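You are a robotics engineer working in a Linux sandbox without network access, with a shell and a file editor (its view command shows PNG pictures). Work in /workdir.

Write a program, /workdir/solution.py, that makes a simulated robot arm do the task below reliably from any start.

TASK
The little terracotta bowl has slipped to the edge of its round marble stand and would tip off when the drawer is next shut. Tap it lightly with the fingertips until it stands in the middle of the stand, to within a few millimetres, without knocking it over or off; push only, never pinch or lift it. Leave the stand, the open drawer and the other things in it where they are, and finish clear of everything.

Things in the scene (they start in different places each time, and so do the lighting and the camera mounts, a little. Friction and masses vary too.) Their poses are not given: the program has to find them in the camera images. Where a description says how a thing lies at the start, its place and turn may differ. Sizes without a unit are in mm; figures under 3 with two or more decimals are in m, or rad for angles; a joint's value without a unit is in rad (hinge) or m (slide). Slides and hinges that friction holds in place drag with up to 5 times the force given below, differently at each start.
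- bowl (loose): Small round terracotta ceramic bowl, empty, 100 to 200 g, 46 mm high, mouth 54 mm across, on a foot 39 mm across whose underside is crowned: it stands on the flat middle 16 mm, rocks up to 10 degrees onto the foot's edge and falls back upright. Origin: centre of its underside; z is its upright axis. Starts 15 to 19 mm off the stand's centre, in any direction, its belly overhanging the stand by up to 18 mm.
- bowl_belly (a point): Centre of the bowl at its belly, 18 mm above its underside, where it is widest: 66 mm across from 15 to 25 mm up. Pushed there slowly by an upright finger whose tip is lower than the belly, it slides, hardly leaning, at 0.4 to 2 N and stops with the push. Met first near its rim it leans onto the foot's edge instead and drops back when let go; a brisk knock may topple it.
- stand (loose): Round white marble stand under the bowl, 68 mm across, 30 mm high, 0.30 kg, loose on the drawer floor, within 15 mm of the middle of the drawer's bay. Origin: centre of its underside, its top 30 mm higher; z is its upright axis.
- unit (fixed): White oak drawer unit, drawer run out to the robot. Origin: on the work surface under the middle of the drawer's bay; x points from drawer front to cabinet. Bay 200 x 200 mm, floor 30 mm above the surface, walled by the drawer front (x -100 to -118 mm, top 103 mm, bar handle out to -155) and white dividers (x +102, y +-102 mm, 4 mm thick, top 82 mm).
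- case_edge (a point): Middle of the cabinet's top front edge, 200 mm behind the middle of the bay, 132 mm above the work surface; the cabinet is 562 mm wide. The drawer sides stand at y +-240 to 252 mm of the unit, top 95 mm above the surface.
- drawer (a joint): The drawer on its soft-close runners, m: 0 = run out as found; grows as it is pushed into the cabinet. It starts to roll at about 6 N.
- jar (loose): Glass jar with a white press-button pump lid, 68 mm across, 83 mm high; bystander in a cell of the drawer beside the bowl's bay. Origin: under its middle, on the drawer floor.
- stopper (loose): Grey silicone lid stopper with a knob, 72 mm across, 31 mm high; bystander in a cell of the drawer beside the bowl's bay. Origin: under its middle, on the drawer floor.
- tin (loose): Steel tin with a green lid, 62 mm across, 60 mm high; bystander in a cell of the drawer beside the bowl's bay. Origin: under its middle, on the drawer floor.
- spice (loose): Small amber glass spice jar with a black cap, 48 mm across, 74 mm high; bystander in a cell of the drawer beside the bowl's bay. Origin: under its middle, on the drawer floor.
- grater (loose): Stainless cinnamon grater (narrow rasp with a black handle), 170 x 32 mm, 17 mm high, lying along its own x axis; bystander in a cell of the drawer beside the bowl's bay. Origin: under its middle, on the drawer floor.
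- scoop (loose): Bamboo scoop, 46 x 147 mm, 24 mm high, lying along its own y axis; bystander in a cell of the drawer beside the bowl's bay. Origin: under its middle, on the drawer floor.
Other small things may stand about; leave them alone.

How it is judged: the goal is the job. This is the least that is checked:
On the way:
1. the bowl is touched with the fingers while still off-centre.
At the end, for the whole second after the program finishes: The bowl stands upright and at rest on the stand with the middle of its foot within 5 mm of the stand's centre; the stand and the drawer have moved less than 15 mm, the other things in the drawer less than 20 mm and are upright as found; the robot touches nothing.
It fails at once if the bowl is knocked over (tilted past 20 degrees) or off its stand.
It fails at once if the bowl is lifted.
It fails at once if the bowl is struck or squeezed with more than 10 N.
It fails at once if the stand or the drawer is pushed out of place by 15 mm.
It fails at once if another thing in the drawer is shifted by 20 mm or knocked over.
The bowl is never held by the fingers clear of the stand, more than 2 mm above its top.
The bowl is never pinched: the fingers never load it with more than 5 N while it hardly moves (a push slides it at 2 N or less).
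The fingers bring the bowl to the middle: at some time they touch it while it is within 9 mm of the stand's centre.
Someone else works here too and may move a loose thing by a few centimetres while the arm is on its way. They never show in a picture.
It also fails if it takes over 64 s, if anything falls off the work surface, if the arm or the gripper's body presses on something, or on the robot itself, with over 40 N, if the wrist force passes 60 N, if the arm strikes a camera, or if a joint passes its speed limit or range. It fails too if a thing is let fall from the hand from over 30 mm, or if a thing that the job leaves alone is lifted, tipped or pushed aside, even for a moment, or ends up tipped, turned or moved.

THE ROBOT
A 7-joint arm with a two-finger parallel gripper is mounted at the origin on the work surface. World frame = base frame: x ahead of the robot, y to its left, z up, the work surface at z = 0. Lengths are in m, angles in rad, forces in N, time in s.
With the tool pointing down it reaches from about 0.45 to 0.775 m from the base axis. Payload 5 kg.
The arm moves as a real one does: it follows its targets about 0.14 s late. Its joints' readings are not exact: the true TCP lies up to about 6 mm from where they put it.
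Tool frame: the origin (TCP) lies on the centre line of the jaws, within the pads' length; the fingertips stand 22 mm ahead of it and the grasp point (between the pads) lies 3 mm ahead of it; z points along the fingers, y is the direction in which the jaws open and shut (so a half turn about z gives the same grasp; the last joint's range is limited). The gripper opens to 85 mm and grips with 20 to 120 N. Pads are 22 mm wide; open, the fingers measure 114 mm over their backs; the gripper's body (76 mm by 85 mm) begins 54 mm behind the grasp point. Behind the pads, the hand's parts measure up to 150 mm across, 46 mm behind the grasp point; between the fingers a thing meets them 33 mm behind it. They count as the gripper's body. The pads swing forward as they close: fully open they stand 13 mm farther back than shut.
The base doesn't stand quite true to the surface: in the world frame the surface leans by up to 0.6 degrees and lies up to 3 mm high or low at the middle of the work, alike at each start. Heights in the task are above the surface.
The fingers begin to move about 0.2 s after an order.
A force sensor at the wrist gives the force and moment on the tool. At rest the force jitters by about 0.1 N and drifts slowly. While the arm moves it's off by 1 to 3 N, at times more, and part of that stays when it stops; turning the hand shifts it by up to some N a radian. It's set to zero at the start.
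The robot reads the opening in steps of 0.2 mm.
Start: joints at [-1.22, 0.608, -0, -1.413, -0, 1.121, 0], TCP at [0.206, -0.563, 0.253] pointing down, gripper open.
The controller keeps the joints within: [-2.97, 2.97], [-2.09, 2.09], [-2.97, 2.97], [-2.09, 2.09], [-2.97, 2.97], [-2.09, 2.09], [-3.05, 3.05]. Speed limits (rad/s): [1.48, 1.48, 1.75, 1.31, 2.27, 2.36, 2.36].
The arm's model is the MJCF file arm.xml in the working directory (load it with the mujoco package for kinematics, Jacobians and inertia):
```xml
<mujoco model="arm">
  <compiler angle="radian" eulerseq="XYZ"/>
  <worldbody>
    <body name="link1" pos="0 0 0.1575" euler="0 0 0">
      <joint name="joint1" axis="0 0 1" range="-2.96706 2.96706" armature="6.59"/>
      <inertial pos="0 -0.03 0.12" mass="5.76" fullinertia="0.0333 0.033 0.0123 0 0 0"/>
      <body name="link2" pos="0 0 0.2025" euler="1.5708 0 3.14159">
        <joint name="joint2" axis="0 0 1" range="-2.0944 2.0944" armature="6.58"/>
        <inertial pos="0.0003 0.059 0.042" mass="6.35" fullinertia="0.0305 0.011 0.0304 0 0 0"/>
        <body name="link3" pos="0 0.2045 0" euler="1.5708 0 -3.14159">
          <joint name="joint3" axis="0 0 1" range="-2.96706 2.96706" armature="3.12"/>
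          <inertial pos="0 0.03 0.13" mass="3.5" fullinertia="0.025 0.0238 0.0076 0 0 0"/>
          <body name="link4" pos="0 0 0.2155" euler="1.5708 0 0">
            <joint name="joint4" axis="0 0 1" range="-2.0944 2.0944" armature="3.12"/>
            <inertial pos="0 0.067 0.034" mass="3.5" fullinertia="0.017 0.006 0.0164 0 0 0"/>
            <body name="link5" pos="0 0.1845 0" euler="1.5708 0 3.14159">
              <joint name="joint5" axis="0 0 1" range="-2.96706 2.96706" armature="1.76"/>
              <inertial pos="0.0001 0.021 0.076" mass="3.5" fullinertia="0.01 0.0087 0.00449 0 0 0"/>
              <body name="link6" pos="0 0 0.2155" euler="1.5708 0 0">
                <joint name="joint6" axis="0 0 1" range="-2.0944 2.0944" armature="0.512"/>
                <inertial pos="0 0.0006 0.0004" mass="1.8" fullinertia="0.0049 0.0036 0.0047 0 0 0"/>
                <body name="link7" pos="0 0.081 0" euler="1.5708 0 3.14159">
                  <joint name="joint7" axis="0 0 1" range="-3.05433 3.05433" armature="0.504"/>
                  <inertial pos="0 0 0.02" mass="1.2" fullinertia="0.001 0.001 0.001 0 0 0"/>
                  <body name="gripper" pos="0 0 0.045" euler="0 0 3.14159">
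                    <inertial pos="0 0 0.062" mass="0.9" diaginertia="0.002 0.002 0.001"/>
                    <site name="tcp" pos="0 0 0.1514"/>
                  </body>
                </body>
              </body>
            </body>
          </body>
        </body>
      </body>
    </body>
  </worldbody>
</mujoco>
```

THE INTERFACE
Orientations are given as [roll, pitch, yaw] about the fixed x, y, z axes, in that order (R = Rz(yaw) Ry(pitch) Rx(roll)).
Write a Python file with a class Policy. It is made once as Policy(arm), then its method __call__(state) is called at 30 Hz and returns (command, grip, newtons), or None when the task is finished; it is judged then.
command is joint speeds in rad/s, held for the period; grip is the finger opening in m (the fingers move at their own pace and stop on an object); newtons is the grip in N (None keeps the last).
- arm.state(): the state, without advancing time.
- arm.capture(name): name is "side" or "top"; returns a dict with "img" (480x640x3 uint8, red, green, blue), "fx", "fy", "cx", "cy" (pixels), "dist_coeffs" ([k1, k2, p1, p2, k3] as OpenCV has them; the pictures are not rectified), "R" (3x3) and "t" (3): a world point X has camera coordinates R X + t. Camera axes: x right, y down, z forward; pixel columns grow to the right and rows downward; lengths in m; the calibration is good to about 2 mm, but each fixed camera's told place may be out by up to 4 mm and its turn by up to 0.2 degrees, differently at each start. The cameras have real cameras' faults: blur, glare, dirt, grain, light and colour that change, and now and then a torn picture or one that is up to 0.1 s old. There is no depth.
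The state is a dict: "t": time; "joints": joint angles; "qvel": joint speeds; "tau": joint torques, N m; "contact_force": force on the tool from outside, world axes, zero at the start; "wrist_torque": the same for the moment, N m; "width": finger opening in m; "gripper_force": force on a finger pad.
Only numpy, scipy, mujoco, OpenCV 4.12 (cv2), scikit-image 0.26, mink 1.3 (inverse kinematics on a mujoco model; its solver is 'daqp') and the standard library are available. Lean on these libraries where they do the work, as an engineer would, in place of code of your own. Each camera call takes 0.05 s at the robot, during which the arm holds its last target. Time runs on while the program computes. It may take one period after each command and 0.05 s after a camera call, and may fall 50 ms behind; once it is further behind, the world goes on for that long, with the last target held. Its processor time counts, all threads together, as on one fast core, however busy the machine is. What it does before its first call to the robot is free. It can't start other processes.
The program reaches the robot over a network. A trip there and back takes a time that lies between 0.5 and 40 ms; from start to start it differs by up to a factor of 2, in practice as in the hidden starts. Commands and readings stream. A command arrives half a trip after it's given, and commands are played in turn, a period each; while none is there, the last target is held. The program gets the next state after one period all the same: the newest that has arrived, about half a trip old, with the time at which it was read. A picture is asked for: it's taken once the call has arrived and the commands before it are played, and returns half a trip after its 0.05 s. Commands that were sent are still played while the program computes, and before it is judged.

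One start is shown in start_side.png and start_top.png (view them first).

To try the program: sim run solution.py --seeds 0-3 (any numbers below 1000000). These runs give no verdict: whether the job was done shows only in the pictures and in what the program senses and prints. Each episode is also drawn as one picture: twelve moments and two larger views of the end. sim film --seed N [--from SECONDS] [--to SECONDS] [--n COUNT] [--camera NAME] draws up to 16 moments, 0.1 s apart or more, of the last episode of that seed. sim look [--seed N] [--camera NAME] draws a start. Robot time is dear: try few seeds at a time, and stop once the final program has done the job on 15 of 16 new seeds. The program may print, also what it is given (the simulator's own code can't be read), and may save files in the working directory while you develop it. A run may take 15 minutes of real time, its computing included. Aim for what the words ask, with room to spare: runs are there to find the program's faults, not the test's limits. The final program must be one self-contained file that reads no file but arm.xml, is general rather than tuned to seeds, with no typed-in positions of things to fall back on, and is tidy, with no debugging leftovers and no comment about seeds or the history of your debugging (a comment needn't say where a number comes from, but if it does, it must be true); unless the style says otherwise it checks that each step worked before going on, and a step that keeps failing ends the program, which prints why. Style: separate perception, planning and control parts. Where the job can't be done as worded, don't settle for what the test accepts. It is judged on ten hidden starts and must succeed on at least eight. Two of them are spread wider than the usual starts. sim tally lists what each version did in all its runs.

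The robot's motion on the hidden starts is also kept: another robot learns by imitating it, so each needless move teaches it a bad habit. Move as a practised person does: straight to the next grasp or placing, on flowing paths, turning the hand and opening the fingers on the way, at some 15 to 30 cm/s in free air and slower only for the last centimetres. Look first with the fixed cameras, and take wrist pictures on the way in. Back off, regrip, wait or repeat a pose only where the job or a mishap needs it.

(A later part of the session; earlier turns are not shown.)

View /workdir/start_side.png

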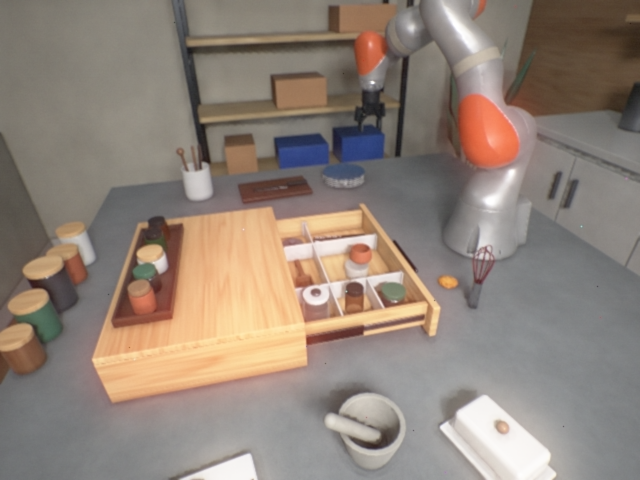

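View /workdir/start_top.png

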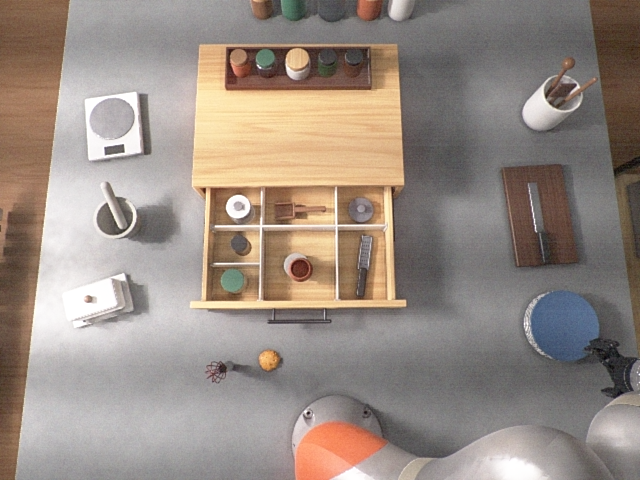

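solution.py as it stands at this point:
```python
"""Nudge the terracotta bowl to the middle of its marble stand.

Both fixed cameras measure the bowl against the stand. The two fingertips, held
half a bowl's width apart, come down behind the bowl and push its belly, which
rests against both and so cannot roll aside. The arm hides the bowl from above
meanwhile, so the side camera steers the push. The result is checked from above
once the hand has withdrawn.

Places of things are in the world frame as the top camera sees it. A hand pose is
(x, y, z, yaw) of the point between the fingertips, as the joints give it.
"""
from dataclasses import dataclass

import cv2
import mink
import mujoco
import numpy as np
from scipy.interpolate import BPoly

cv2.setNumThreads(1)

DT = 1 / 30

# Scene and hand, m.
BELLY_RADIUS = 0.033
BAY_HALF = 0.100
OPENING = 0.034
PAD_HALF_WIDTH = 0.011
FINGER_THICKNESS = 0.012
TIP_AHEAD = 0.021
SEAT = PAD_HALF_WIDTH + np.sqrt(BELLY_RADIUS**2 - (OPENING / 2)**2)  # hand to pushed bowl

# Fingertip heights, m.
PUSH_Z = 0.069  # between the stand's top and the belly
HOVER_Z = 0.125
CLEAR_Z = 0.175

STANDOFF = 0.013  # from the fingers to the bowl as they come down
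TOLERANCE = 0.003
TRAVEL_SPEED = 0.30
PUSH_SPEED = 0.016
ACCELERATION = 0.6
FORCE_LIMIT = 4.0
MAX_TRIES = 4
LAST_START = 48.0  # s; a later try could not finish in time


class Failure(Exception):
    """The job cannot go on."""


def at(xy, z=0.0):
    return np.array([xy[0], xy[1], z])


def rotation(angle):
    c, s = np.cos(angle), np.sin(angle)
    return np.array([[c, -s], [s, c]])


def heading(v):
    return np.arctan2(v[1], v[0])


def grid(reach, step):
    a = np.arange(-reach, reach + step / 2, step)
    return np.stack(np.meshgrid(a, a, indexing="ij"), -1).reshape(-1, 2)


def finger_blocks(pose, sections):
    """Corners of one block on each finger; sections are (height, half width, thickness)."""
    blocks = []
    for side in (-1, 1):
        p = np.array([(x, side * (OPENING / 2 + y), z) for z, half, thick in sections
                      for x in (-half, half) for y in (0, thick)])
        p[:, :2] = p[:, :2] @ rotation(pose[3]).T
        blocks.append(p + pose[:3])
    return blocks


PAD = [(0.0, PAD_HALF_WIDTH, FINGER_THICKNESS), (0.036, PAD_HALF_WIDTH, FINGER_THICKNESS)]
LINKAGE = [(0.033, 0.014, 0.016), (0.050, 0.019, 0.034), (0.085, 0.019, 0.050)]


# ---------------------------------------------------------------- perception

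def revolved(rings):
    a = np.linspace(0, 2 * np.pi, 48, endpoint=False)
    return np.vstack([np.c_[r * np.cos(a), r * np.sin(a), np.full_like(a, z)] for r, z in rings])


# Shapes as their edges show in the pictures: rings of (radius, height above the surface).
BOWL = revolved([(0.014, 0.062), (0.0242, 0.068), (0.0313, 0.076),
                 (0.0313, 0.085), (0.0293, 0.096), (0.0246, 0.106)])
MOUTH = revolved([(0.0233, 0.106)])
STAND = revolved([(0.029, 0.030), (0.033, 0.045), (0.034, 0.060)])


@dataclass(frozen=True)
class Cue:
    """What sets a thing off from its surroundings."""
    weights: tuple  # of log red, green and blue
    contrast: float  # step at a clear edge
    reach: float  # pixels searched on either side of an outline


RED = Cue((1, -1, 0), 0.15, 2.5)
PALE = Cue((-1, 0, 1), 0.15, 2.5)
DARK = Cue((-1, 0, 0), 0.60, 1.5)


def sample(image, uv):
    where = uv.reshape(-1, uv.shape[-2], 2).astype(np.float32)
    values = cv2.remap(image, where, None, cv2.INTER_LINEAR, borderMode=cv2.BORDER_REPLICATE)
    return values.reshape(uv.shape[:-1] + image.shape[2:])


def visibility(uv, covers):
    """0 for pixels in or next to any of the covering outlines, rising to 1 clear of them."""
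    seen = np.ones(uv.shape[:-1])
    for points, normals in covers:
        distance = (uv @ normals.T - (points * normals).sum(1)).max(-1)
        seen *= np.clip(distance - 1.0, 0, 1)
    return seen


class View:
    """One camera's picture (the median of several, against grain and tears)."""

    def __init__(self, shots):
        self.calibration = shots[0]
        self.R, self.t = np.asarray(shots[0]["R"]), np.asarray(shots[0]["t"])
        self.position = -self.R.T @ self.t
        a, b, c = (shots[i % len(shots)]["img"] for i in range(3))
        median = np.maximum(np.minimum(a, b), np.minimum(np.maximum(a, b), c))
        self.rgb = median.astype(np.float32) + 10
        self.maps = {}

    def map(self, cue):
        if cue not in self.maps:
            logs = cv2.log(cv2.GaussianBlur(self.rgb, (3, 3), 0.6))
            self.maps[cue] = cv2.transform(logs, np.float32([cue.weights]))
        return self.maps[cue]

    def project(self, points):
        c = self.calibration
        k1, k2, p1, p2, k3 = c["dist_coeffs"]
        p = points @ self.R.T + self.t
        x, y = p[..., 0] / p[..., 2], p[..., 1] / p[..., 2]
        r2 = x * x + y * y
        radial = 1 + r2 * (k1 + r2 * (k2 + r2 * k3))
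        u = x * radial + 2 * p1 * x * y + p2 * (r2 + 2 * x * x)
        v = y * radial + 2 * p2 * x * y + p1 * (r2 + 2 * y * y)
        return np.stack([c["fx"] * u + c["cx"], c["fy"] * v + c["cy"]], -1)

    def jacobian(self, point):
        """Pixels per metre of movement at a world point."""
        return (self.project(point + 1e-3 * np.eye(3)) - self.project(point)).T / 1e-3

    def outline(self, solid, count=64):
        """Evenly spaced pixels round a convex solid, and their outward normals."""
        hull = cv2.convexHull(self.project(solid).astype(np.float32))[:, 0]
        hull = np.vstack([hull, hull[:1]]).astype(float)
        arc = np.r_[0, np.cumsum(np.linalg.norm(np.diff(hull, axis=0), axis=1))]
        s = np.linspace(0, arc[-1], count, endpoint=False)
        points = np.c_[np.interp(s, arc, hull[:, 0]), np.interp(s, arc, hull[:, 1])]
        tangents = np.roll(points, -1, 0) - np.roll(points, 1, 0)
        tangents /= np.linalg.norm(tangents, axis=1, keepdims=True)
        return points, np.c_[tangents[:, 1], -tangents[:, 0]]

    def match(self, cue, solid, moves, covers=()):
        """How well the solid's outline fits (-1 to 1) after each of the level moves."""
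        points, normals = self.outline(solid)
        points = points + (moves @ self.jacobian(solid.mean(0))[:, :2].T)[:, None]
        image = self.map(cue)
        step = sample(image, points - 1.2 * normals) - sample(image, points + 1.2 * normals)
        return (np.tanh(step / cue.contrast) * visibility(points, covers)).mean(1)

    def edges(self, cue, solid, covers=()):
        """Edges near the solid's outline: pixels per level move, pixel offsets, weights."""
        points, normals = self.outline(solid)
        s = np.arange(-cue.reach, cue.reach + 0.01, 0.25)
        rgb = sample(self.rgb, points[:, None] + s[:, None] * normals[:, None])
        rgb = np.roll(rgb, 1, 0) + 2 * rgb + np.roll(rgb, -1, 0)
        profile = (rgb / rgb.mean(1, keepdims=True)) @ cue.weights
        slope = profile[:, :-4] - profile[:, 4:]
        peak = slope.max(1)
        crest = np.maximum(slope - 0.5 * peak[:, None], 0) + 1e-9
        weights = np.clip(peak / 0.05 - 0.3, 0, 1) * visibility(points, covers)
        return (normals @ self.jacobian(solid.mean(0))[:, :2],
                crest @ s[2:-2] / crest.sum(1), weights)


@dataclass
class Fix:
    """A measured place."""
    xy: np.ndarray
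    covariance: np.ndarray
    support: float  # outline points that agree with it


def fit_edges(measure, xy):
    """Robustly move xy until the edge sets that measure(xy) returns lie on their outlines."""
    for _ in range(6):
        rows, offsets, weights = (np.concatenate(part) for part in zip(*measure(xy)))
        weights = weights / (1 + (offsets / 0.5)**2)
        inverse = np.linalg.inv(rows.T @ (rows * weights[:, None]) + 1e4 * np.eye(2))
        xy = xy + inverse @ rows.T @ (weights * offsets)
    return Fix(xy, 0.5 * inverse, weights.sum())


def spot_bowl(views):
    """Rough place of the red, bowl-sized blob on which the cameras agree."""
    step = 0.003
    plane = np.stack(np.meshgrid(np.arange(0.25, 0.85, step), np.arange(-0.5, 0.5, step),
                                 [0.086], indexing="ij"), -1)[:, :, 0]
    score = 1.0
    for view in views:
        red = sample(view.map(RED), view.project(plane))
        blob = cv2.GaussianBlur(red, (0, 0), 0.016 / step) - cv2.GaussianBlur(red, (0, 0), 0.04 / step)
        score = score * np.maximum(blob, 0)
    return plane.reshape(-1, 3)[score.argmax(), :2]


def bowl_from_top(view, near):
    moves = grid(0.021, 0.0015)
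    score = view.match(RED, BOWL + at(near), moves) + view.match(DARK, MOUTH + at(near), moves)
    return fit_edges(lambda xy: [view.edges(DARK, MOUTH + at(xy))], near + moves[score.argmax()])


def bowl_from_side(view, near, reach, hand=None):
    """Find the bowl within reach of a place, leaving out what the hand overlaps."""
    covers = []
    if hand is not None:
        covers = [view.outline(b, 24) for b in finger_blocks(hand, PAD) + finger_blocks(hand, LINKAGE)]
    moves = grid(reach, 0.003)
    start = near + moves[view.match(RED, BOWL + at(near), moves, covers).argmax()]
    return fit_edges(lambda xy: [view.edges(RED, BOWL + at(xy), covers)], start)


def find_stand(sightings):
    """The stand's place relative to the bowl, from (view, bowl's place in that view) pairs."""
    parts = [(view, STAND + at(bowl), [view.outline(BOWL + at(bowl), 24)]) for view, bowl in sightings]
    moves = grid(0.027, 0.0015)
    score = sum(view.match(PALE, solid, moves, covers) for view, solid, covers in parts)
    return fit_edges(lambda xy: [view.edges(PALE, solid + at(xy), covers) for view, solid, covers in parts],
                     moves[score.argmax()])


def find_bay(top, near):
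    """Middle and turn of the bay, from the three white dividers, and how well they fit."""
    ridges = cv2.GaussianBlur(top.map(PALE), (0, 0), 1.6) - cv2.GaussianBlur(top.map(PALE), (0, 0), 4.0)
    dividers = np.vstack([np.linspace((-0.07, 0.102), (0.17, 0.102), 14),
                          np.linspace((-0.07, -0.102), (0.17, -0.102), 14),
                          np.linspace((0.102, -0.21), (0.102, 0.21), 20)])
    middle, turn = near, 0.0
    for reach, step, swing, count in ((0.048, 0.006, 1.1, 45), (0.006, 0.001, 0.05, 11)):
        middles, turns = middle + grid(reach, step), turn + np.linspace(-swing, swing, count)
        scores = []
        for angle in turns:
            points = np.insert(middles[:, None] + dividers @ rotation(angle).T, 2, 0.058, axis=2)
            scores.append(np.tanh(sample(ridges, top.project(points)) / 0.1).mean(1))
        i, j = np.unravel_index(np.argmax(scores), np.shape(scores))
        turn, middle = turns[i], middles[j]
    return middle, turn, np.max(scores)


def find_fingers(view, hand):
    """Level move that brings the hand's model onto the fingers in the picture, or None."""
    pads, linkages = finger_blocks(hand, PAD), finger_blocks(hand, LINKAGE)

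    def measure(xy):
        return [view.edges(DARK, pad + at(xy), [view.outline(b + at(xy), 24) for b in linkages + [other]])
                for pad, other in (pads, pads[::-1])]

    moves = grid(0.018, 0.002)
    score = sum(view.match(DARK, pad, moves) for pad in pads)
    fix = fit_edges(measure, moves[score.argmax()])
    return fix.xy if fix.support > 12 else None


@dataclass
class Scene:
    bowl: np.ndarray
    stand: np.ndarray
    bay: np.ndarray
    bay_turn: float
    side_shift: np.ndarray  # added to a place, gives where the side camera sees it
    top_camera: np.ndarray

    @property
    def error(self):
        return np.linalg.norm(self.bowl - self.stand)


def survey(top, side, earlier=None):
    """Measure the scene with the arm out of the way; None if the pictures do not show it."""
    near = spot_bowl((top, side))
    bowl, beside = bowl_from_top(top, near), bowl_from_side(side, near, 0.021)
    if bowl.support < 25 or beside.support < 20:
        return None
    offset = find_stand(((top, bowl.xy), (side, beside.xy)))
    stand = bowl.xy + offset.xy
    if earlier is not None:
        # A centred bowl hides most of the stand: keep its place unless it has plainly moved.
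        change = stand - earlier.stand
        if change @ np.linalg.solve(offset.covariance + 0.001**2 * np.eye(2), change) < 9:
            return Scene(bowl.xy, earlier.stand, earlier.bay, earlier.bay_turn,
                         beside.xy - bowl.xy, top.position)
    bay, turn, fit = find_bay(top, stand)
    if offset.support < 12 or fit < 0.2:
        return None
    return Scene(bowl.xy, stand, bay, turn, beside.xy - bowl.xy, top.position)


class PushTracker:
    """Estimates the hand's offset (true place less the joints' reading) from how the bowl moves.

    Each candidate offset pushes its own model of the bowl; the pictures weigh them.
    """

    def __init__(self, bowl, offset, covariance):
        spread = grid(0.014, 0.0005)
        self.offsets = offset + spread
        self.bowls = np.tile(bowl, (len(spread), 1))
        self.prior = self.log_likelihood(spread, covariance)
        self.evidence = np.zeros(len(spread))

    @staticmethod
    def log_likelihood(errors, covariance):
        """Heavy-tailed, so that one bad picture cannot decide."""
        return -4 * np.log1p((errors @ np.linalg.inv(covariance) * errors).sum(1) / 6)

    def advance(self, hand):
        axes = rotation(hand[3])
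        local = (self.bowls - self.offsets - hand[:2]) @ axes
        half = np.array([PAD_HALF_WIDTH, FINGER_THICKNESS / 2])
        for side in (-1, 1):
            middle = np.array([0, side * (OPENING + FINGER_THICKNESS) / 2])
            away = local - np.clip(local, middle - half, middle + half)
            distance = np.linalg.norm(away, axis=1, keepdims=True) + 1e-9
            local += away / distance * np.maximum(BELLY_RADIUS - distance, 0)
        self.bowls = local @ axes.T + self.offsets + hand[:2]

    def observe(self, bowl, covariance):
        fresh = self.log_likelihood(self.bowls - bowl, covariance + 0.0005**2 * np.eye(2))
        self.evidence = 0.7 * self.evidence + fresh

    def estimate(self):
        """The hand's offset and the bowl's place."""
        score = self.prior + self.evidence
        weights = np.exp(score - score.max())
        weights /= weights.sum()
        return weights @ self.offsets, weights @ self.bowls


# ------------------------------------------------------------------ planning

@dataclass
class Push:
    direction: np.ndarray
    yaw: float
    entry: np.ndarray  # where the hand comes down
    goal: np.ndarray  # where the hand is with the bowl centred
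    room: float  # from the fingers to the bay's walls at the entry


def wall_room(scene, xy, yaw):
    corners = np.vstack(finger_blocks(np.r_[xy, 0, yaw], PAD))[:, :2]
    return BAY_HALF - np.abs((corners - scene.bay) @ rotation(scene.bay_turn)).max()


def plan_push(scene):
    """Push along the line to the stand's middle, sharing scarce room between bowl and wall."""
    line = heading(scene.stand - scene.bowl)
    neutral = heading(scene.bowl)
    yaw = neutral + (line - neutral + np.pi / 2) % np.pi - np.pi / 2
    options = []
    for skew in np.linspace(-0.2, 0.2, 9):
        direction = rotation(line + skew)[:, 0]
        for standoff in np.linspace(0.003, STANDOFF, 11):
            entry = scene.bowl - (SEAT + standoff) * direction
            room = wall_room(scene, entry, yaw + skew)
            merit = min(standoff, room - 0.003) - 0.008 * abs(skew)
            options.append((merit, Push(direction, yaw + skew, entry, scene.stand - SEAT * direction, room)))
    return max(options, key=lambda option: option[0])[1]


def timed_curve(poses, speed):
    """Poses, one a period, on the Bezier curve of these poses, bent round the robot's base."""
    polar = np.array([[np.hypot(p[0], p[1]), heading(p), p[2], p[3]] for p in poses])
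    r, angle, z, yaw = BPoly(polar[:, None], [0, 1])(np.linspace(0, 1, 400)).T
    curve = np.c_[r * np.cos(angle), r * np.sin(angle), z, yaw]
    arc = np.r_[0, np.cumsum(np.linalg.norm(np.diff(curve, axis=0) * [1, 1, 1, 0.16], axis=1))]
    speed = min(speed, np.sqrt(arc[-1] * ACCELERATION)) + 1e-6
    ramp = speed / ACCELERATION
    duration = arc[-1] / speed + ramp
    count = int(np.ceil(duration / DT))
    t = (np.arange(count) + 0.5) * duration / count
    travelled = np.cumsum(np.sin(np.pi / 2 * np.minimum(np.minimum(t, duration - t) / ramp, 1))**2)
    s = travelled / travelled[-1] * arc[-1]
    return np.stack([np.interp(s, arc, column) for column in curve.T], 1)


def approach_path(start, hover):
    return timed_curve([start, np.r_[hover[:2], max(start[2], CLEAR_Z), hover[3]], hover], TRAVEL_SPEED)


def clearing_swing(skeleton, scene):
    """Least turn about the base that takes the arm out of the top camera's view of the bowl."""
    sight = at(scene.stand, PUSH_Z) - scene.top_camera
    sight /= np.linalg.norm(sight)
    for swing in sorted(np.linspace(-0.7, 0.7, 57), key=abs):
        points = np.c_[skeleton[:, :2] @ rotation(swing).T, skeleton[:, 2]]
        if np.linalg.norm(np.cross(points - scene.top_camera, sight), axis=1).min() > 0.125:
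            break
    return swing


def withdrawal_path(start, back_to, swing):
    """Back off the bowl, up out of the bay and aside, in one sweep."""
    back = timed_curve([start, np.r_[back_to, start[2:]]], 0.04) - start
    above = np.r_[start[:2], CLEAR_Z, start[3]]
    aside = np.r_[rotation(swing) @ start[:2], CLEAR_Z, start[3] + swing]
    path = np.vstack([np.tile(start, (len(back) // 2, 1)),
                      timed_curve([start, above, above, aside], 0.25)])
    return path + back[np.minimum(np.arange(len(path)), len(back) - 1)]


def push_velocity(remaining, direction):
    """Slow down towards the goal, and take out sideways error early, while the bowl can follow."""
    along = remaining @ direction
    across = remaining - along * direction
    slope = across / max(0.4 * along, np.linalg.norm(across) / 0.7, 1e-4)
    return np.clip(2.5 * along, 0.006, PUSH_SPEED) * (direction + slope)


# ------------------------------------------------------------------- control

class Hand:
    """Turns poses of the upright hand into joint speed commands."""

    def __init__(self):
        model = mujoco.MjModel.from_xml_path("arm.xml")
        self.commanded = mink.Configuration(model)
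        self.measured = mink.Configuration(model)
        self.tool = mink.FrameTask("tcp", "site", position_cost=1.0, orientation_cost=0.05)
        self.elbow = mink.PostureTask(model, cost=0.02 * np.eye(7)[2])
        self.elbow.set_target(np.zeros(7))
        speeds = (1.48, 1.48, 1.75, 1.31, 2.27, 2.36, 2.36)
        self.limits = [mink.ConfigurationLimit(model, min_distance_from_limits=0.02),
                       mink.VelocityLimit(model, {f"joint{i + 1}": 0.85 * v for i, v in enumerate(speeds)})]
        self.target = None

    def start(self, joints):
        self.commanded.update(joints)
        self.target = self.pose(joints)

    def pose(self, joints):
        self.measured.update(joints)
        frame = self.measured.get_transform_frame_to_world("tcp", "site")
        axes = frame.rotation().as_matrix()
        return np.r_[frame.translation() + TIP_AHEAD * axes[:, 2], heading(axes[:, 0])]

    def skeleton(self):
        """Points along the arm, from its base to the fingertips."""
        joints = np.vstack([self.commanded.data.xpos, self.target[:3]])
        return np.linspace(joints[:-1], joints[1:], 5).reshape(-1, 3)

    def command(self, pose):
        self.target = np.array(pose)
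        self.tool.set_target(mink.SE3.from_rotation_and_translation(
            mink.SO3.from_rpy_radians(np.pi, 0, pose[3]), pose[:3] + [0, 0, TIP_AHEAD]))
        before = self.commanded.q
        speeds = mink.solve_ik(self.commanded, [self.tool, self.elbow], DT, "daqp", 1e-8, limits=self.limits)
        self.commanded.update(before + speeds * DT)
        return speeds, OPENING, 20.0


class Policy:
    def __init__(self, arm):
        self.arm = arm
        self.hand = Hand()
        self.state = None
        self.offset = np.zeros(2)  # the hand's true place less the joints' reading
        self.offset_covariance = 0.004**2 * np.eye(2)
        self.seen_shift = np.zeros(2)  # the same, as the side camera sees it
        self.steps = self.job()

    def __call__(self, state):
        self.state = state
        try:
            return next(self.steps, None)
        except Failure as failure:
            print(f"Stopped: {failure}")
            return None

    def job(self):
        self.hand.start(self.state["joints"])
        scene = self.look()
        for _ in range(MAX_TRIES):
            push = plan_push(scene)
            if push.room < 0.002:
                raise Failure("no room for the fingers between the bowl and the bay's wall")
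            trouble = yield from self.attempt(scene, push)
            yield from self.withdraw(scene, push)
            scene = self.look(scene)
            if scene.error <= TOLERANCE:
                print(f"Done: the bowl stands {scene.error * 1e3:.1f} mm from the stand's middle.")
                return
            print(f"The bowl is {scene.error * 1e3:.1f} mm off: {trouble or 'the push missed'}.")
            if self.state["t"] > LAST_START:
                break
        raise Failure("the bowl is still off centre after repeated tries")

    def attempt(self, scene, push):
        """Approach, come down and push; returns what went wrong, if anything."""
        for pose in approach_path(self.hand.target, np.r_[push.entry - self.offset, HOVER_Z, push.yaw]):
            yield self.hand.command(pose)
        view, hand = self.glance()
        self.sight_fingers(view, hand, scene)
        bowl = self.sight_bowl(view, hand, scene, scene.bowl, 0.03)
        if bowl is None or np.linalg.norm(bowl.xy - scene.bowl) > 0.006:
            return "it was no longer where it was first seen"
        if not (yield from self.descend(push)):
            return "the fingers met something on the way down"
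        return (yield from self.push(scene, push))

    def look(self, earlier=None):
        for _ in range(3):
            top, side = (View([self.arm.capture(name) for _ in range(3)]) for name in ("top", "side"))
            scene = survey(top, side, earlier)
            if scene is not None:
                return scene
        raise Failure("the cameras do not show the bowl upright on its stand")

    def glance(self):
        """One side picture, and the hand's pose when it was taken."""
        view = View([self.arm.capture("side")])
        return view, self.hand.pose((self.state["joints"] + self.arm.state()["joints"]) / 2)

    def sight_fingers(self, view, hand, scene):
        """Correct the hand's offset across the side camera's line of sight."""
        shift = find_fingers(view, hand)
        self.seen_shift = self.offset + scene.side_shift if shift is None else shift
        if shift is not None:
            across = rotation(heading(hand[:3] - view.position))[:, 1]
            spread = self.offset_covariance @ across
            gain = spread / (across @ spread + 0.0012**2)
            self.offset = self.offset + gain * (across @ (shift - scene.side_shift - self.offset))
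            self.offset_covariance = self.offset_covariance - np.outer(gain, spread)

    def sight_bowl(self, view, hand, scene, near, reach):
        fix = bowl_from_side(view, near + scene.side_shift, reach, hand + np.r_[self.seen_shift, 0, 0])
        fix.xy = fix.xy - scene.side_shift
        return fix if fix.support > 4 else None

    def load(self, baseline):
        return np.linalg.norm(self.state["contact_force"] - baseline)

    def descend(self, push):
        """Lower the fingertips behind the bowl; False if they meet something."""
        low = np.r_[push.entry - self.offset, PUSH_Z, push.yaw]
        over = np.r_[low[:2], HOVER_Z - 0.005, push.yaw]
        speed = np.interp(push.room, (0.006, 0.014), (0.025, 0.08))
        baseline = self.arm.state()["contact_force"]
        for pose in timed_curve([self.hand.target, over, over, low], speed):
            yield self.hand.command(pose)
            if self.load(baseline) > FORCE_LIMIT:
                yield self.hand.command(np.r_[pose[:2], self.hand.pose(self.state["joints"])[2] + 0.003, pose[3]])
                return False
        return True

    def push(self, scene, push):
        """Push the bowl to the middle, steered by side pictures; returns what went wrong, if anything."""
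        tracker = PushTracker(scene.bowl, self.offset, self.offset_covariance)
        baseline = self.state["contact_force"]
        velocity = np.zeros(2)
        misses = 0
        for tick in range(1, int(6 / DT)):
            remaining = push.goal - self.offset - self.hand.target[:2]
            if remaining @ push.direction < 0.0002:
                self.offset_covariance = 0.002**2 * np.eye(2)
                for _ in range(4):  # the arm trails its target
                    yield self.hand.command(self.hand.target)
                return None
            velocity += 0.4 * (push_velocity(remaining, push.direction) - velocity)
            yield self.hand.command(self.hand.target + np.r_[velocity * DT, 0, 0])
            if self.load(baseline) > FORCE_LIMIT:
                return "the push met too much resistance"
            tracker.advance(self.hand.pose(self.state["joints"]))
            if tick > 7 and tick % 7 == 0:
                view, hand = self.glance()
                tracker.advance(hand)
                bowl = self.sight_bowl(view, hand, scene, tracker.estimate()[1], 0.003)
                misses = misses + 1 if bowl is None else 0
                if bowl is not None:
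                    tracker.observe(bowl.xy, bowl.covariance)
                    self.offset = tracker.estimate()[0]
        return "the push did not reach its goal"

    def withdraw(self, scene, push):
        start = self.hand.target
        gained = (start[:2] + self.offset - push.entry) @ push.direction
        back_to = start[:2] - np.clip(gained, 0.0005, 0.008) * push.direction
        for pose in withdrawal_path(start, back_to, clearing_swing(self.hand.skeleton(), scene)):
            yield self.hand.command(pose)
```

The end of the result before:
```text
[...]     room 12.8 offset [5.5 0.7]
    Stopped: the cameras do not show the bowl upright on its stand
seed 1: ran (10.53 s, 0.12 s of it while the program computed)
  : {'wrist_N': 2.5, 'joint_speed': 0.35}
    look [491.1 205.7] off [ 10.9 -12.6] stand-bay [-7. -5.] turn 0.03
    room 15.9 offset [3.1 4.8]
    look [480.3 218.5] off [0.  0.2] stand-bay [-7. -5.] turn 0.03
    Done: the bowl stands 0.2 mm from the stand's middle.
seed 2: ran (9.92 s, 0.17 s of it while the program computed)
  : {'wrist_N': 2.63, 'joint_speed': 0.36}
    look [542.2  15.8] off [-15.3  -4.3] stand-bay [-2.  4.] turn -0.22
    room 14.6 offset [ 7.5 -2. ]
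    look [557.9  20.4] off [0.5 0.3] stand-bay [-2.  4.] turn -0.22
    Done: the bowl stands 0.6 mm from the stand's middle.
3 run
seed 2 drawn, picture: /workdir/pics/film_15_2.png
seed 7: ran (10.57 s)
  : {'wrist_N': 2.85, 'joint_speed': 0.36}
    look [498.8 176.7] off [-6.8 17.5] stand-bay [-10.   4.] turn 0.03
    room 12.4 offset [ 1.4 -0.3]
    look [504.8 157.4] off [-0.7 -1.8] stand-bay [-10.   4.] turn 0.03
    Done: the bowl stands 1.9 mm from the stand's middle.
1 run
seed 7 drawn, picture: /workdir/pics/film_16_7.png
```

```bash
cd /workdir; cat > an.py <<'E'
import sys,pickle
from solution import *
np.set_printoptions(precision=1,suppress=True,linewidth=200)
R=[];P=[]
for s in sys.argv[1:]:
    D=pickle.load(open(f'data/r{s}.pkl','rb'));row=[];print('seed',s)
    sc=Scene(**D['ev'][0][2])
    def crop(v):
        u0=(v.project(at(sc.bowl,.095))-[30,35]).astype(int)
        return cv2.resize(v.rgb[u0[1]:u0[1]+70,u0[0]:u0[0]+60]-10,None,fx=6,fy=6,interpolation=cv2.INTER_CUBIC).clip(0,255).astype(np.uint8),u0
    for k,i,e in D['ev']:
        if k=='look':sc=Scene(**e);print(' look',(sc.bowl-sc.stand)*1e3,'shift',sc.side_shift*1e3)
        if k=='bowl':
            f=e['fix'];print('  pred',(e['near']-sc.stand)*1e3,'meas',f and ((f['xy']-sc.stand)*1e3,np.sqrt(np.diag(f['covariance']))*1e3,round(f['support'])),'seen',(e['seen']-sc.side_shift)*1e3,'off',e['offset']*1e3)
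            v=View([D['pics'][i][1]]);im,u0=crop(v);h=e['hand']+np.r_[e['seen'],0,0]
            for b,c in [(b,(0,255,255)) for b in finger_blocks(h,PAD)]+[(b,(255,255,0)) for b in finger_blocks(h,LINKAGE)]+([(BOWL+at(f['xy']+sc.side_shift),(0,255,0))] if f else []):
                for p in v.outline(b,40)[0]:cv2.circle(im,tuple(((p-u0+.5)*6).astype(int)),1,c,-1)
            row.append(im)
    R.append(np.hstack([row[0],row[min(1,len(row)-1)],row[len(row)//2],row[-1],crop(View([[p for n,p in D['pics'] if n=='top'][-1]]))[0]]))
    L=D['log'];d=[e for k,i,e in D['ev'] if k=='end'][0]['direction'];n=np.array([-d[1],d[0]])
    im=np.full((300,1600,3),255,np.uint8)
    for k in range(-3,4):cv2.line(im,(0,150+40*k),(1800,150+40*k),(220,220,220))
    sp=np.r_[0,np.linalg.norm(np.diff(L[:,5:8],axis=0),axis=1)/np.maximum(np.diff(L[:,0]),.01)]
    for y,c in[(L[:,9:11]@d,(255,0,0)),(L[:,9:11]@n,(0,160,0)),(L[:,11],(0,0,255)),(sp*10,(0,0,0)),((L[:,7]-.069)*30,(200,0,200))]:
        cv2.polylines(im,[np.c_[L[:,0]*1600/L[-1,0],150-40*y].astype(np.int32)],False,c)
    P.append(im);print(' width',L[-1,12]*1e3)
cv2.imwrite('m.png',np.vstack(R)[...,::-1]);cv2.imwrite('g.png',np.vstack(P)[...,::-1])
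E
python an.py 0 1 2 7 | sed 's/array//g'
```

View /workdir/m.png

View /workdir/g.png

```text
seed 0
 look [-3.  17.3] shift [-1.6  7.9]
  pred [-3.  17.3] meas (([-2.8, 16.8]), ([0.5, 1. ]), 46) seen [  1.  -23.6] off [ 5.5 -1.2]
  pred [-3.  16.9] meas (([-2.7, 17. ]), ([1.1, 1.7]), 12) seen [  1.  -23.6] off [ 5.5 -1.2]
  pred [-3.  16.5] meas (([-2.8, 16.8]), ([1.1, 1.7]), 12) seen [  1.  -23.6] off [ 5.7 -0.6]
  pred [-2.5 15.3] meas (([-2.4, 14.9]), ([1.1, 1.7]), 12) seen [  1.  -23.6] off [5.8 0.4]
  pred [-1.7 12.2] meas (([-2. , 11.8]), ([1. , 1.6]), 13) seen [  1.  -23.6] off [5.8 0.1]
  pred [-1.2  8.1] meas (([-1.5,  9.9]), ([1. , 1.5]), 15) seen [  1.  -23.6] off [ 5.5 -0.5]
  pred [-0.6  5.2] meas (([-0.9,  6.6]), ([1. , 1.5]), 15) seen [  1.  -23.6] off [5.4 0.2]
  pred [-0.3  3. ] meas (([-0.5,  3.6]), ([1. , 1.6]), 14) seen [  1.  -23.6] off [5.4 0.7]
  pred [-0.1  1.5] meas (([0.3, 1.2]), ([1. , 1.6]), 14) seen [  1.  -23.6] off [5.4 0.8]
 width 34.068
seed 1
 look [ 10.9 -12.6] shift [ 4.2 -1.8]
  pred [ 10.9 -12.6] meas (([ 10.9, -12.6]), ([0.4, 0.5]), 58) seen [ -0.2 -11.9] off [ 2.7 -0.8]
  pred [ 10.9 -12.5] meas (([ 11.2, -12.5]), ([0.4, 0.6]), 50) seen [ -0.2 -11.9] off [ 2.7 -0.8]
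  pred [ 10.8 -12.4] meas (([ 10.5, -10.7]), ([0.4, 0.6]), 46) seen [ -0.2 -11.9] off [ 2.6 -1. ]
  pred [  9.9 -10.1] meas (([ 9.4, -7.4]), ([0.4, 0.6]), 47) seen [ -0.2 -11.9] off [3.1 1.3]
  pred [ 7.8 -5.4] meas (([ 8.6, -5.2]), ([0.4, 0.6]), 45) seen [ -0.2 -11.9] off [3.5 5. ]
  pred [ 5.1 -3.7] meas (([ 4.5, -3.9]), ([0.4, 0.6]), 46) seen [ -0.2 -11.9] off [3.9 5. ]
  pred [ 2.1 -2.3] meas (([ 1.6, -2.3]), ([0.4, 0.6]), 45) seen [ -0.2 -11.9] off [3.4 4.8]
  pred [ 0.9 -1. ] meas (([ 0.5, -0.8]), ([0.4, 0.6]), 48) seen [ -0.2 -11.9] off [3.2 4.8]
 look [0.  0.2] shift [ 4.  -2.3]
 width 34.068
seed 2
 look [-15.3  -4.3] shift [ 3.5 11. ]
  pred [-15.3  -4.3] meas (([-15.3,  -4.6]), ([0.4, 0.7]), 63) seen [  2.3 -17.8] off [ 6.1 -1.6]
  pred [-15.2  -4.3] meas (([-15.4,  -4.7]), ([0.5, 0.7]), 50) seen [  2.3 -17.8] off [ 6.1 -1.6]
  pred [-15.   -4.1] meas (([-15.3,  -4.7]), ([0.5, 0.7]), 48) seen [  2.3 -17.8] off [ 5.9 -2. ]
  pred [-14.3  -3.8] meas (([-13.1,  -4.2]), ([0.5, 0.7]), 47) seen [  2.3 -17.8] off [ 5.6 -2.8]
  pred [-10.6  -3.2] meas (([-9.7, -2.8]), ([0.5, 0.7]), 47) seen [  2.3 -17.8] off [ 6.6 -3.2]
  pred [-6.5 -1.6] meas (([-6.3, -1.3]), ([0.5, 0.7]), 46) seen [  2.3 -17.8] off [ 7.3 -2.5]
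  pred [-3.4 -0.6] meas (([-3.1, -0.6]), ([0.5, 0.7]), 47) seen [  2.3 -17.8] off [ 7.4 -2.1]
  pred [-1.5 -0.4] meas (([-1.4, -0.3]), ([0.5, 0.7]), 48) seen [  2.3 -17.8] off [ 7.5 -2. ]
 look [0.5 0.3] shift [ 3.5 10.9]
 width 34.068
seed 7
 look [-6.8 17.5] shift [4.7 4.1]
  pred [-6.8 17.5] meas (([-6.9, 17.3]), ([0.5, 0.7]), 41) seen [ -3.4 -15.7] off [ 1.7 -0.6]
  pred [-6.8 17. ] meas (([-6.7, 18.4]), ([0.6, 1.3]), 16) seen [ -3.4 -15.7] off [ 1.7 -0.6]
  pred [-6.7 16.7] meas (([-6.7, 17.9]), ([0.6, 1.3]), 16) seen [ -3.4 -15.7] off [2.1 0.5]
  pred [-6.  15.5] meas (([-6.3, 14.3]), ([0.6, 1.3]), 15) seen [ -3.4 -15.7] off [2.4 2. ]
  pred [-4.9 11.5] meas (([-5. , 11.4]), ([0.6, 1.3]), 15) seen [ -3.4 -15.7] off [1.8 0.6]
  pred [-3.3  7.8] meas (([-2.8,  8.1]), ([0.7, 1.3]), 14) seen [ -3.4 -15.7] off [1.5 0.1]
  pred [-1.6  4.6] meas (([-1.6,  4.7]), ([0.7, 1.3]), 13) seen [ -3.4 -15.7] off [1.7 0.2]
  pred [-0.8  2.3] meas (([-1.1,  1.7]), ([0.7, 1.3]), 13) seen [ -3.4 -15.7] off [1.7 0.2]
  pred [-0.3  0.7] meas (([-1. ,  0.2]), ([0.7, 1.3]), 14) seen [ -3.4 -15.7] off [ 1.6 -0. ]
 look [-0.7 -1.8] shift [4.8 3.5]
 width 34.068
```

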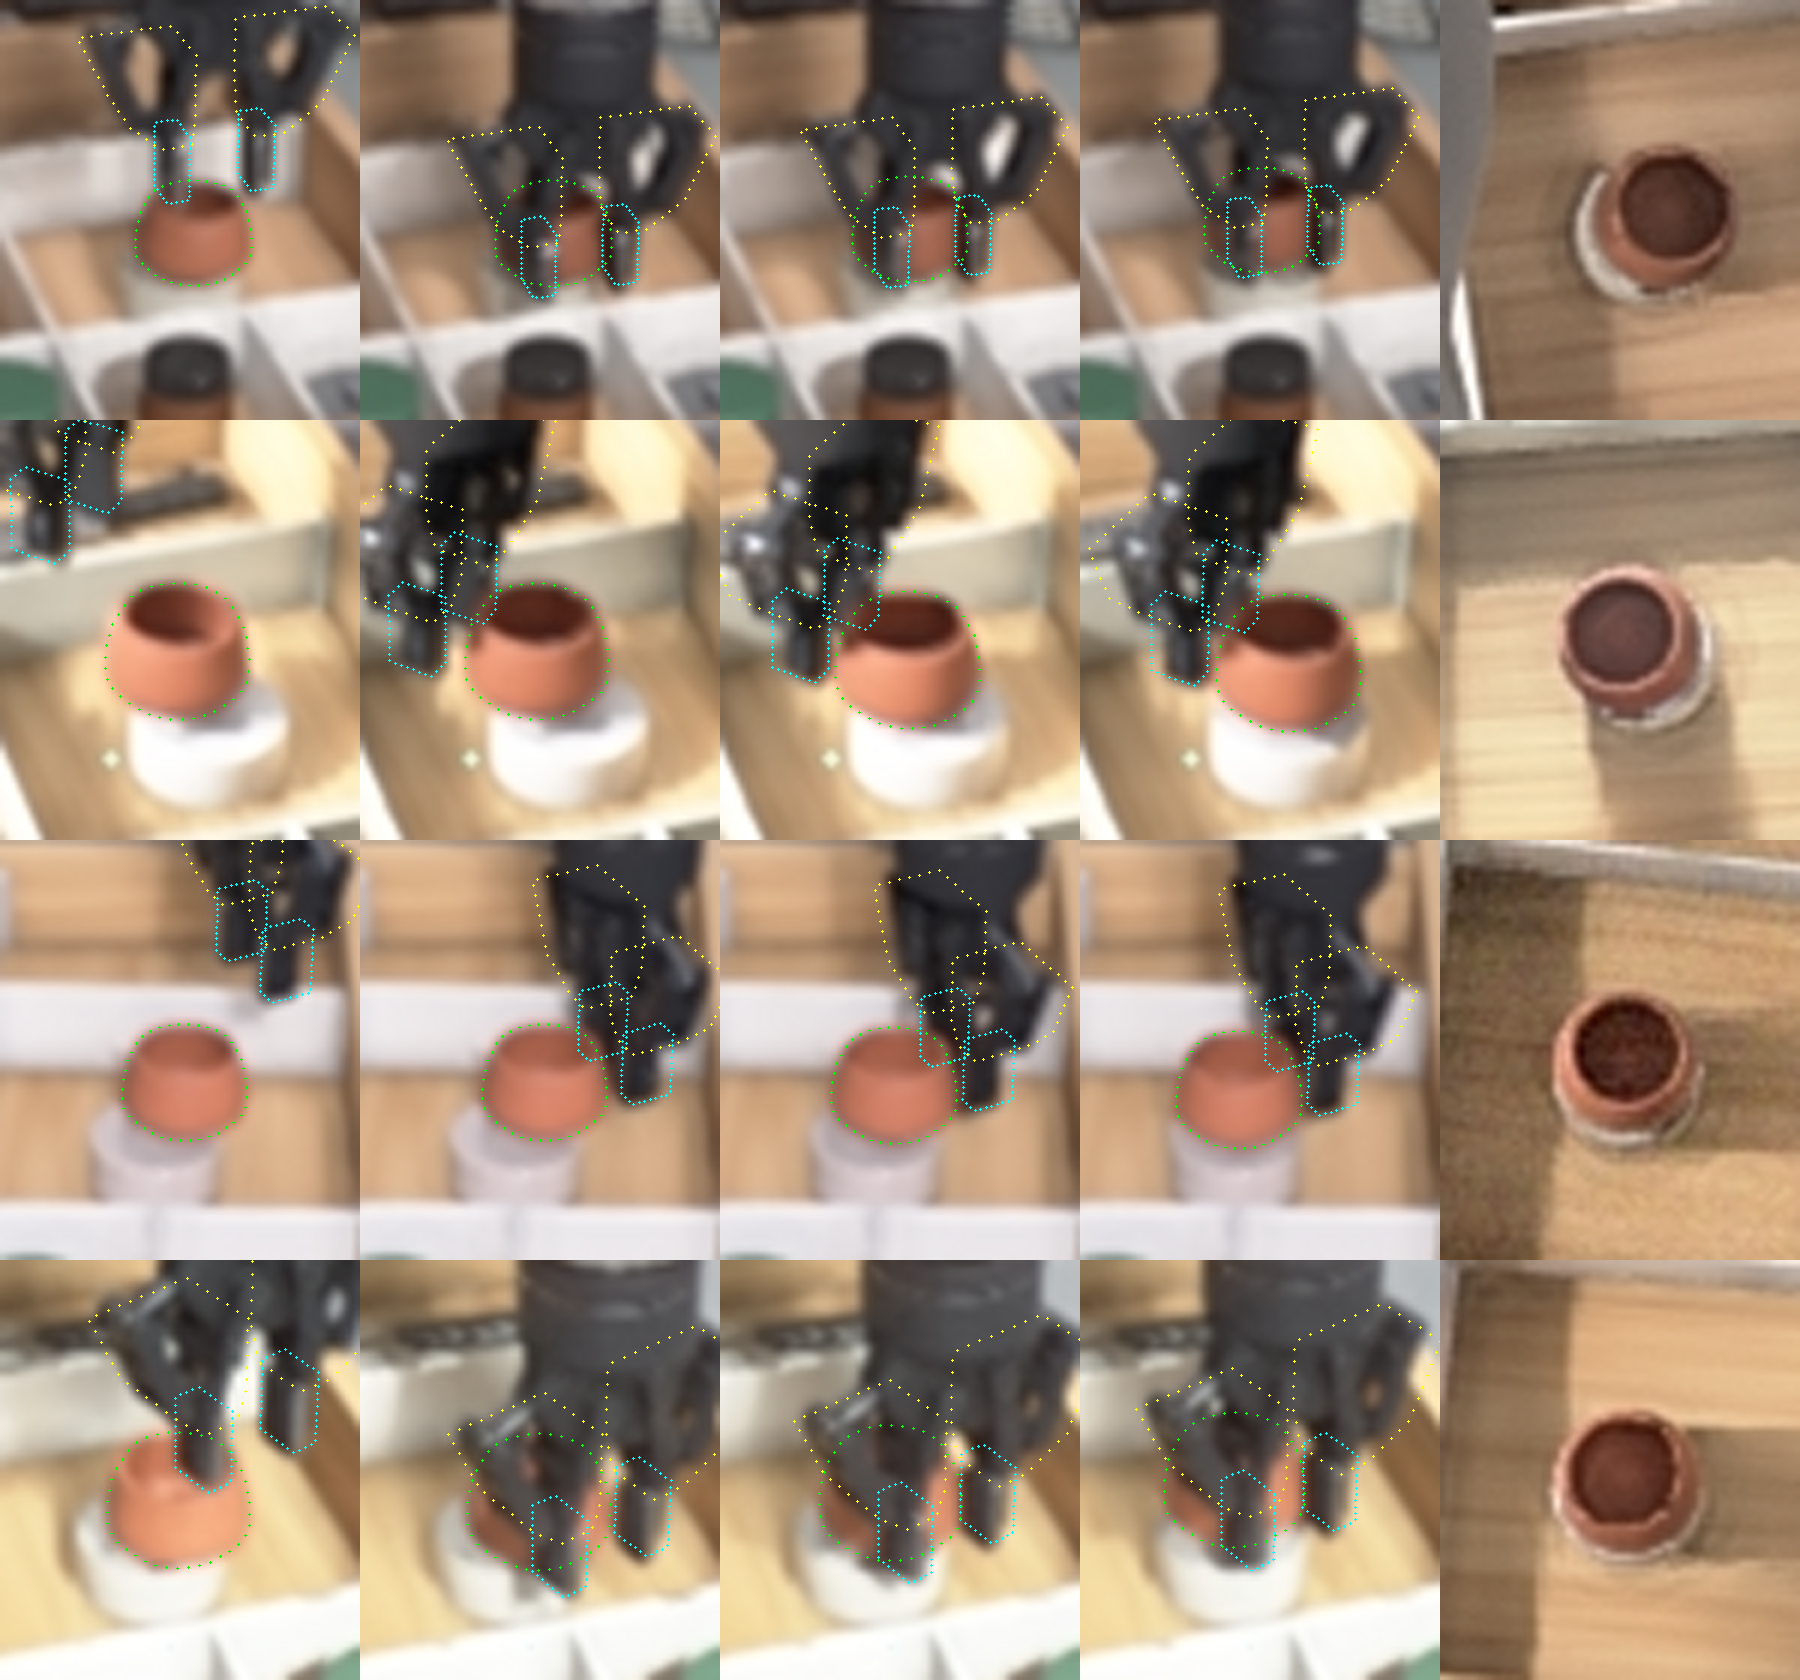

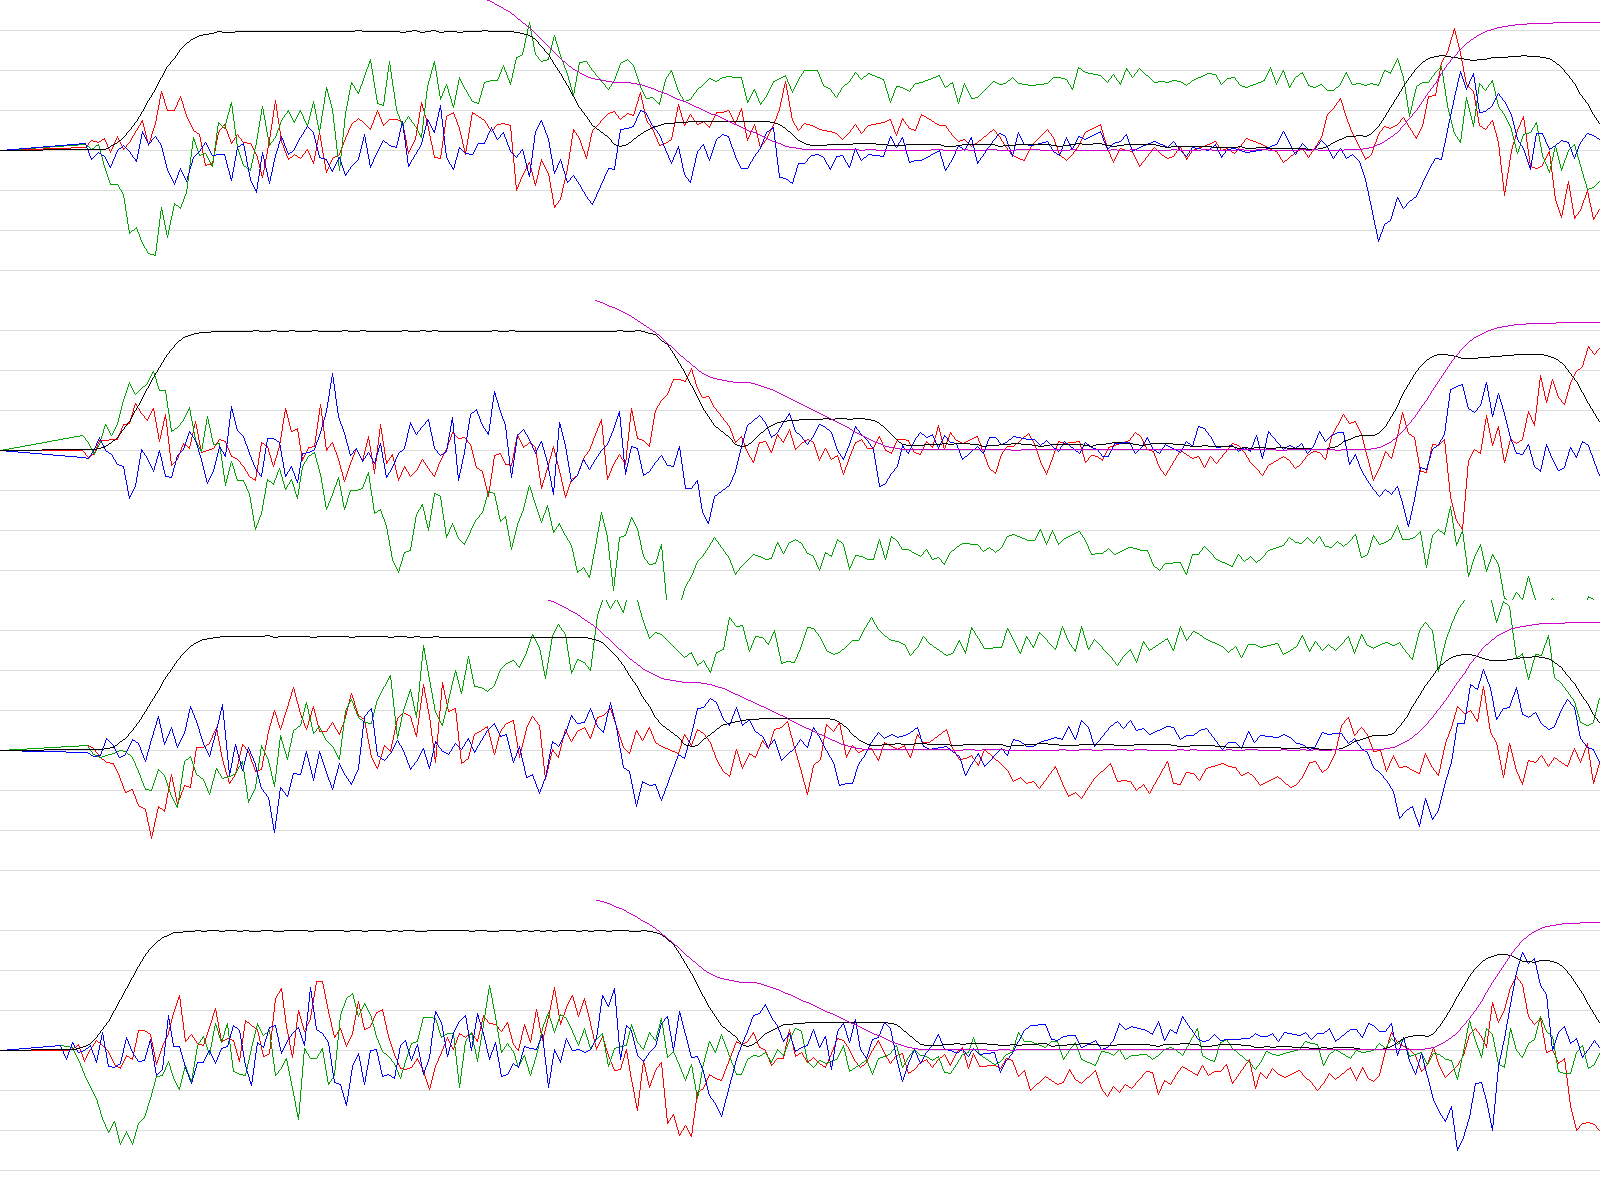

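```bash
cd /workdir; cp solution.py touch.py; cat >> touch.py <<'E'
_P=Policy
class Policy(_P):
    def job(s):
        s.hand.start(s.state['joints']);sc=s.look()
        xy=sc.bay+rotation(sc.bay_turn)@[-.109,0]-[.004,0]
        for p in approach_path(s.hand.target,np.r_[xy,HOVER_Z,sc.bay_turn]): yield s.hand.command(p)
        def rep(tag):
            v,h=s.glance();sh=find_fingers(v,h)
            if sh is None: print(tag,None);return
            sh=sh-sc.side_shift;r=h[:3]-v.position;print(tag,h[2]*1e3,'seen',sh*1e3,'dz',-(sh@r[:2])*r[2]/(r[:2]@r[:2])*1e3)
        rep('moving')
        for i in range(10): yield s.hand.command(p)
        rep('still')
        for p in timed_curve([p,np.r_[xy,.108,p[3]]],.05): yield s.hand.command(p)
        for i in range(8): yield s.hand.command(p)
        f0=s.state['contact_force'][2];L=[]
        while p[2]>.086:
            p=p-[0,0,.004*DT,0];yield s.hand.command(p)
            f=s.state['contact_force'][2]-f0;L.append((round(s.hand.pose(s.state['joints'])[2]*1e3,2),round(f,1)))
            if f>2:break
        for i in range(8):
            yield s.hand.command(p);L.append((round(s.hand.pose(s.state['joints'])[2]*1e3,2),round(s.state['contact_force'][2]-f0,1)))
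        print(p[2]*1e3,np.array(L[-14:]).T);rep('touch')
E
sim run touch.py --seeds 0-2
```

```bash
cd /workdir; cat > t3.py <<'E'
import sys,pickle
from solution import *
np.set_printoptions(precision=1,suppress=True,linewidth=200)
for s in sys.argv[1:]:
    D=pickle.load(open(f'data/r{s}.pkl','rb'));sc=Scene(**D['ev'][0][2])
    j=[k for k,i,e in D['ev']].index('end');k,i,e=D['ev'][j-1]
    top=View([p for n,p in D['pics'][i:] if n=='top'][:3]);print(s,'final',(bowl_from_top(top,sc.stand).xy-sc.stand)*1e3, 'pred',(e['near']-sc.stand)*1e3,'sup',e['fix'] and round(e['fix']['support']),end=' ')
    v=View([D['pics'][i][1]])
    print(*[(bowl_from_side(v,e['near']+sc.side_shift+np.array(d)/1e3,.003,e['hand']+np.r_[e['seen'],0,0]).xy-sc.side_shift-sc.stand)*1e3 for d in[(0,0),(0,4),(0,-4),(3,0),(-3,0)]])
E
python t3.py 0 1 2 7
```

```text
seed 0: ran (7.75 s, 0.08 s of it while the program computed)
  peaks (forces smoothed over 0.04 s; joint_speed as a share of its limit): {'wrist_N': 19.93, 'joint_speed': 0.34}
  printed:
    moving 127.80319386594466 seen [  1.39521726 -22.79750207] dz 10.294499479126216
    still 125.00541890882592 seen [  1.97879429 -20.32967569] dz 9.126339669920371
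    99.06666666666672 [[1.0024e+02 1.0010e+02 9.9980e+01 9.9830e+01 9.9710e+01 9.9580e+01
      9.9500e+01 9.9460e+01 9.9410e+01 9.9380e+01 9.9380e+01 9.9380e+01
      9.9380e+01 9.9360e+01]
     [1.0000e-01 1.0000e-01 4.0000e-01 4.0000e-01 2.0000e-01 3.6000e+00
      9.9000e+00 1.3600e+01 1.6100e+01 1.7700e+01 1.8400e+01 1.9000e+01
      1.9100e+01 1.9500e+01]]
    touch 99.35158241921685 seen [  2.16926773 -20.41850349] dz 9.552225225964412
seed 1: ran (8.97 s, 0.07 s of it while the program computed)
  peaks (forces smoothed over 0.04 s; joint_speed as a share of its limit): {'wrist_N': 29.1, 'joint_speed': 0.41}
  printed:
    moving 127.73674477810926 seen [-11.68628878  -8.65980497] dz 8.785472188860439
    still 125.01649452502231 seen [-11.75771577  -8.58019428] dz 8.80595840538408
    99.60000000000005 [[ 1.0078e+02  1.0065e+02  1.0053e+02  1.0039e+02  1.0025e+02  1.0014e+02
       1.0010e+02  1.0005e+02  1.0005e+02  1.0002e+02  1.0003e+02  1.0002e+02
       1.0002e+02  1.0000e+02]
     [-2.0000e-01  1.0000e-01 -1.0000e-01 -0.0000e+00  3.0000e-01  9.2000e+00
       1.6300e+01  2.1200e+01  2.4400e+01  2.6100e+01  2.7200e+01  2.7500e+01
       2.8000e+01  2.8000e+01]]
    touch 99.99786375339455 seen [-4.95734865 -2.89958905] dz 3.4177900220700925
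seed 2: ran (8.26 s, 0.07 s of it while the program computed)
  peaks (forces smoothed over 0.04 s; joint_speed as a share of its limit): {'wrist_N': 23.75, 'joint_speed': 0.39}
  printed:
    moving 127.70583971398986 seen [  5.5946743  -17.16184765] dz 8.80480601443751
    still 125.0136813709731 seen [  6.11124689 -15.49218376] dz 7.786939726977712
    99.60000000000005 [[ 1.0078e+02  1.0064e+02  1.0052e+02  1.0038e+02  1.0025e+02  1.0015e+02
       1.0009e+02  1.0007e+02  1.0001e+02  9.9980e+01  9.9970e+01  9.9980e+01
       9.9970e+01  9.9970e+01]
     [-2.0000e-01 -1.0000e-01 -2.0000e-01 -6.0000e-01  1.6000e+00  6.7000e+00
       1.2400e+01  1.6900e+01  1.9700e+01  2.0900e+01  2.1800e+01  2.2300e+01
       2.2600e+01  2.2700e+01]]
    touch 99.9650424660552 seen [  5.09025327 -15.91977775] dz 8.565481061220952
seed 0 drawn, picture: /workdir/pics/film_19_0.png
seed 1 drawn, picture: /workdir/pics/film_19_1.png
seed 2 drawn, picture: /workdir/pics/film_19_2.png
3 run
```

```text
0 final [-0.5 -1.6] pred [-0.1  1.5] sup 14 [0.3 1.2] [0.3 1.2] [0.3 1.2] [0.3 1.2] [0.4 1.2]
1 final [0.  0.2] pred [ 0.9 -1. ] sup 48 [ 0.5 -0.8] [ 0.5 -0.8] [ 0.5 -0.8] [ 0.5 -0.8] [ 0.5 -0.8]
2 final [0.5 0.3] pred [-1.5 -0.4] sup 48 [-1.4 -0.3] [-1.4 -0.3] [-1.4 -0.3] [-1.4 -0.3] [-1.4 -0.3]
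7 final [-0.7 -1.8] pred [-0.3  0.7] sup 14 [-1.   0.2] [-1.   0.2] [-1.   0.2] [-1.   0.2] [-1.   0.2]
```

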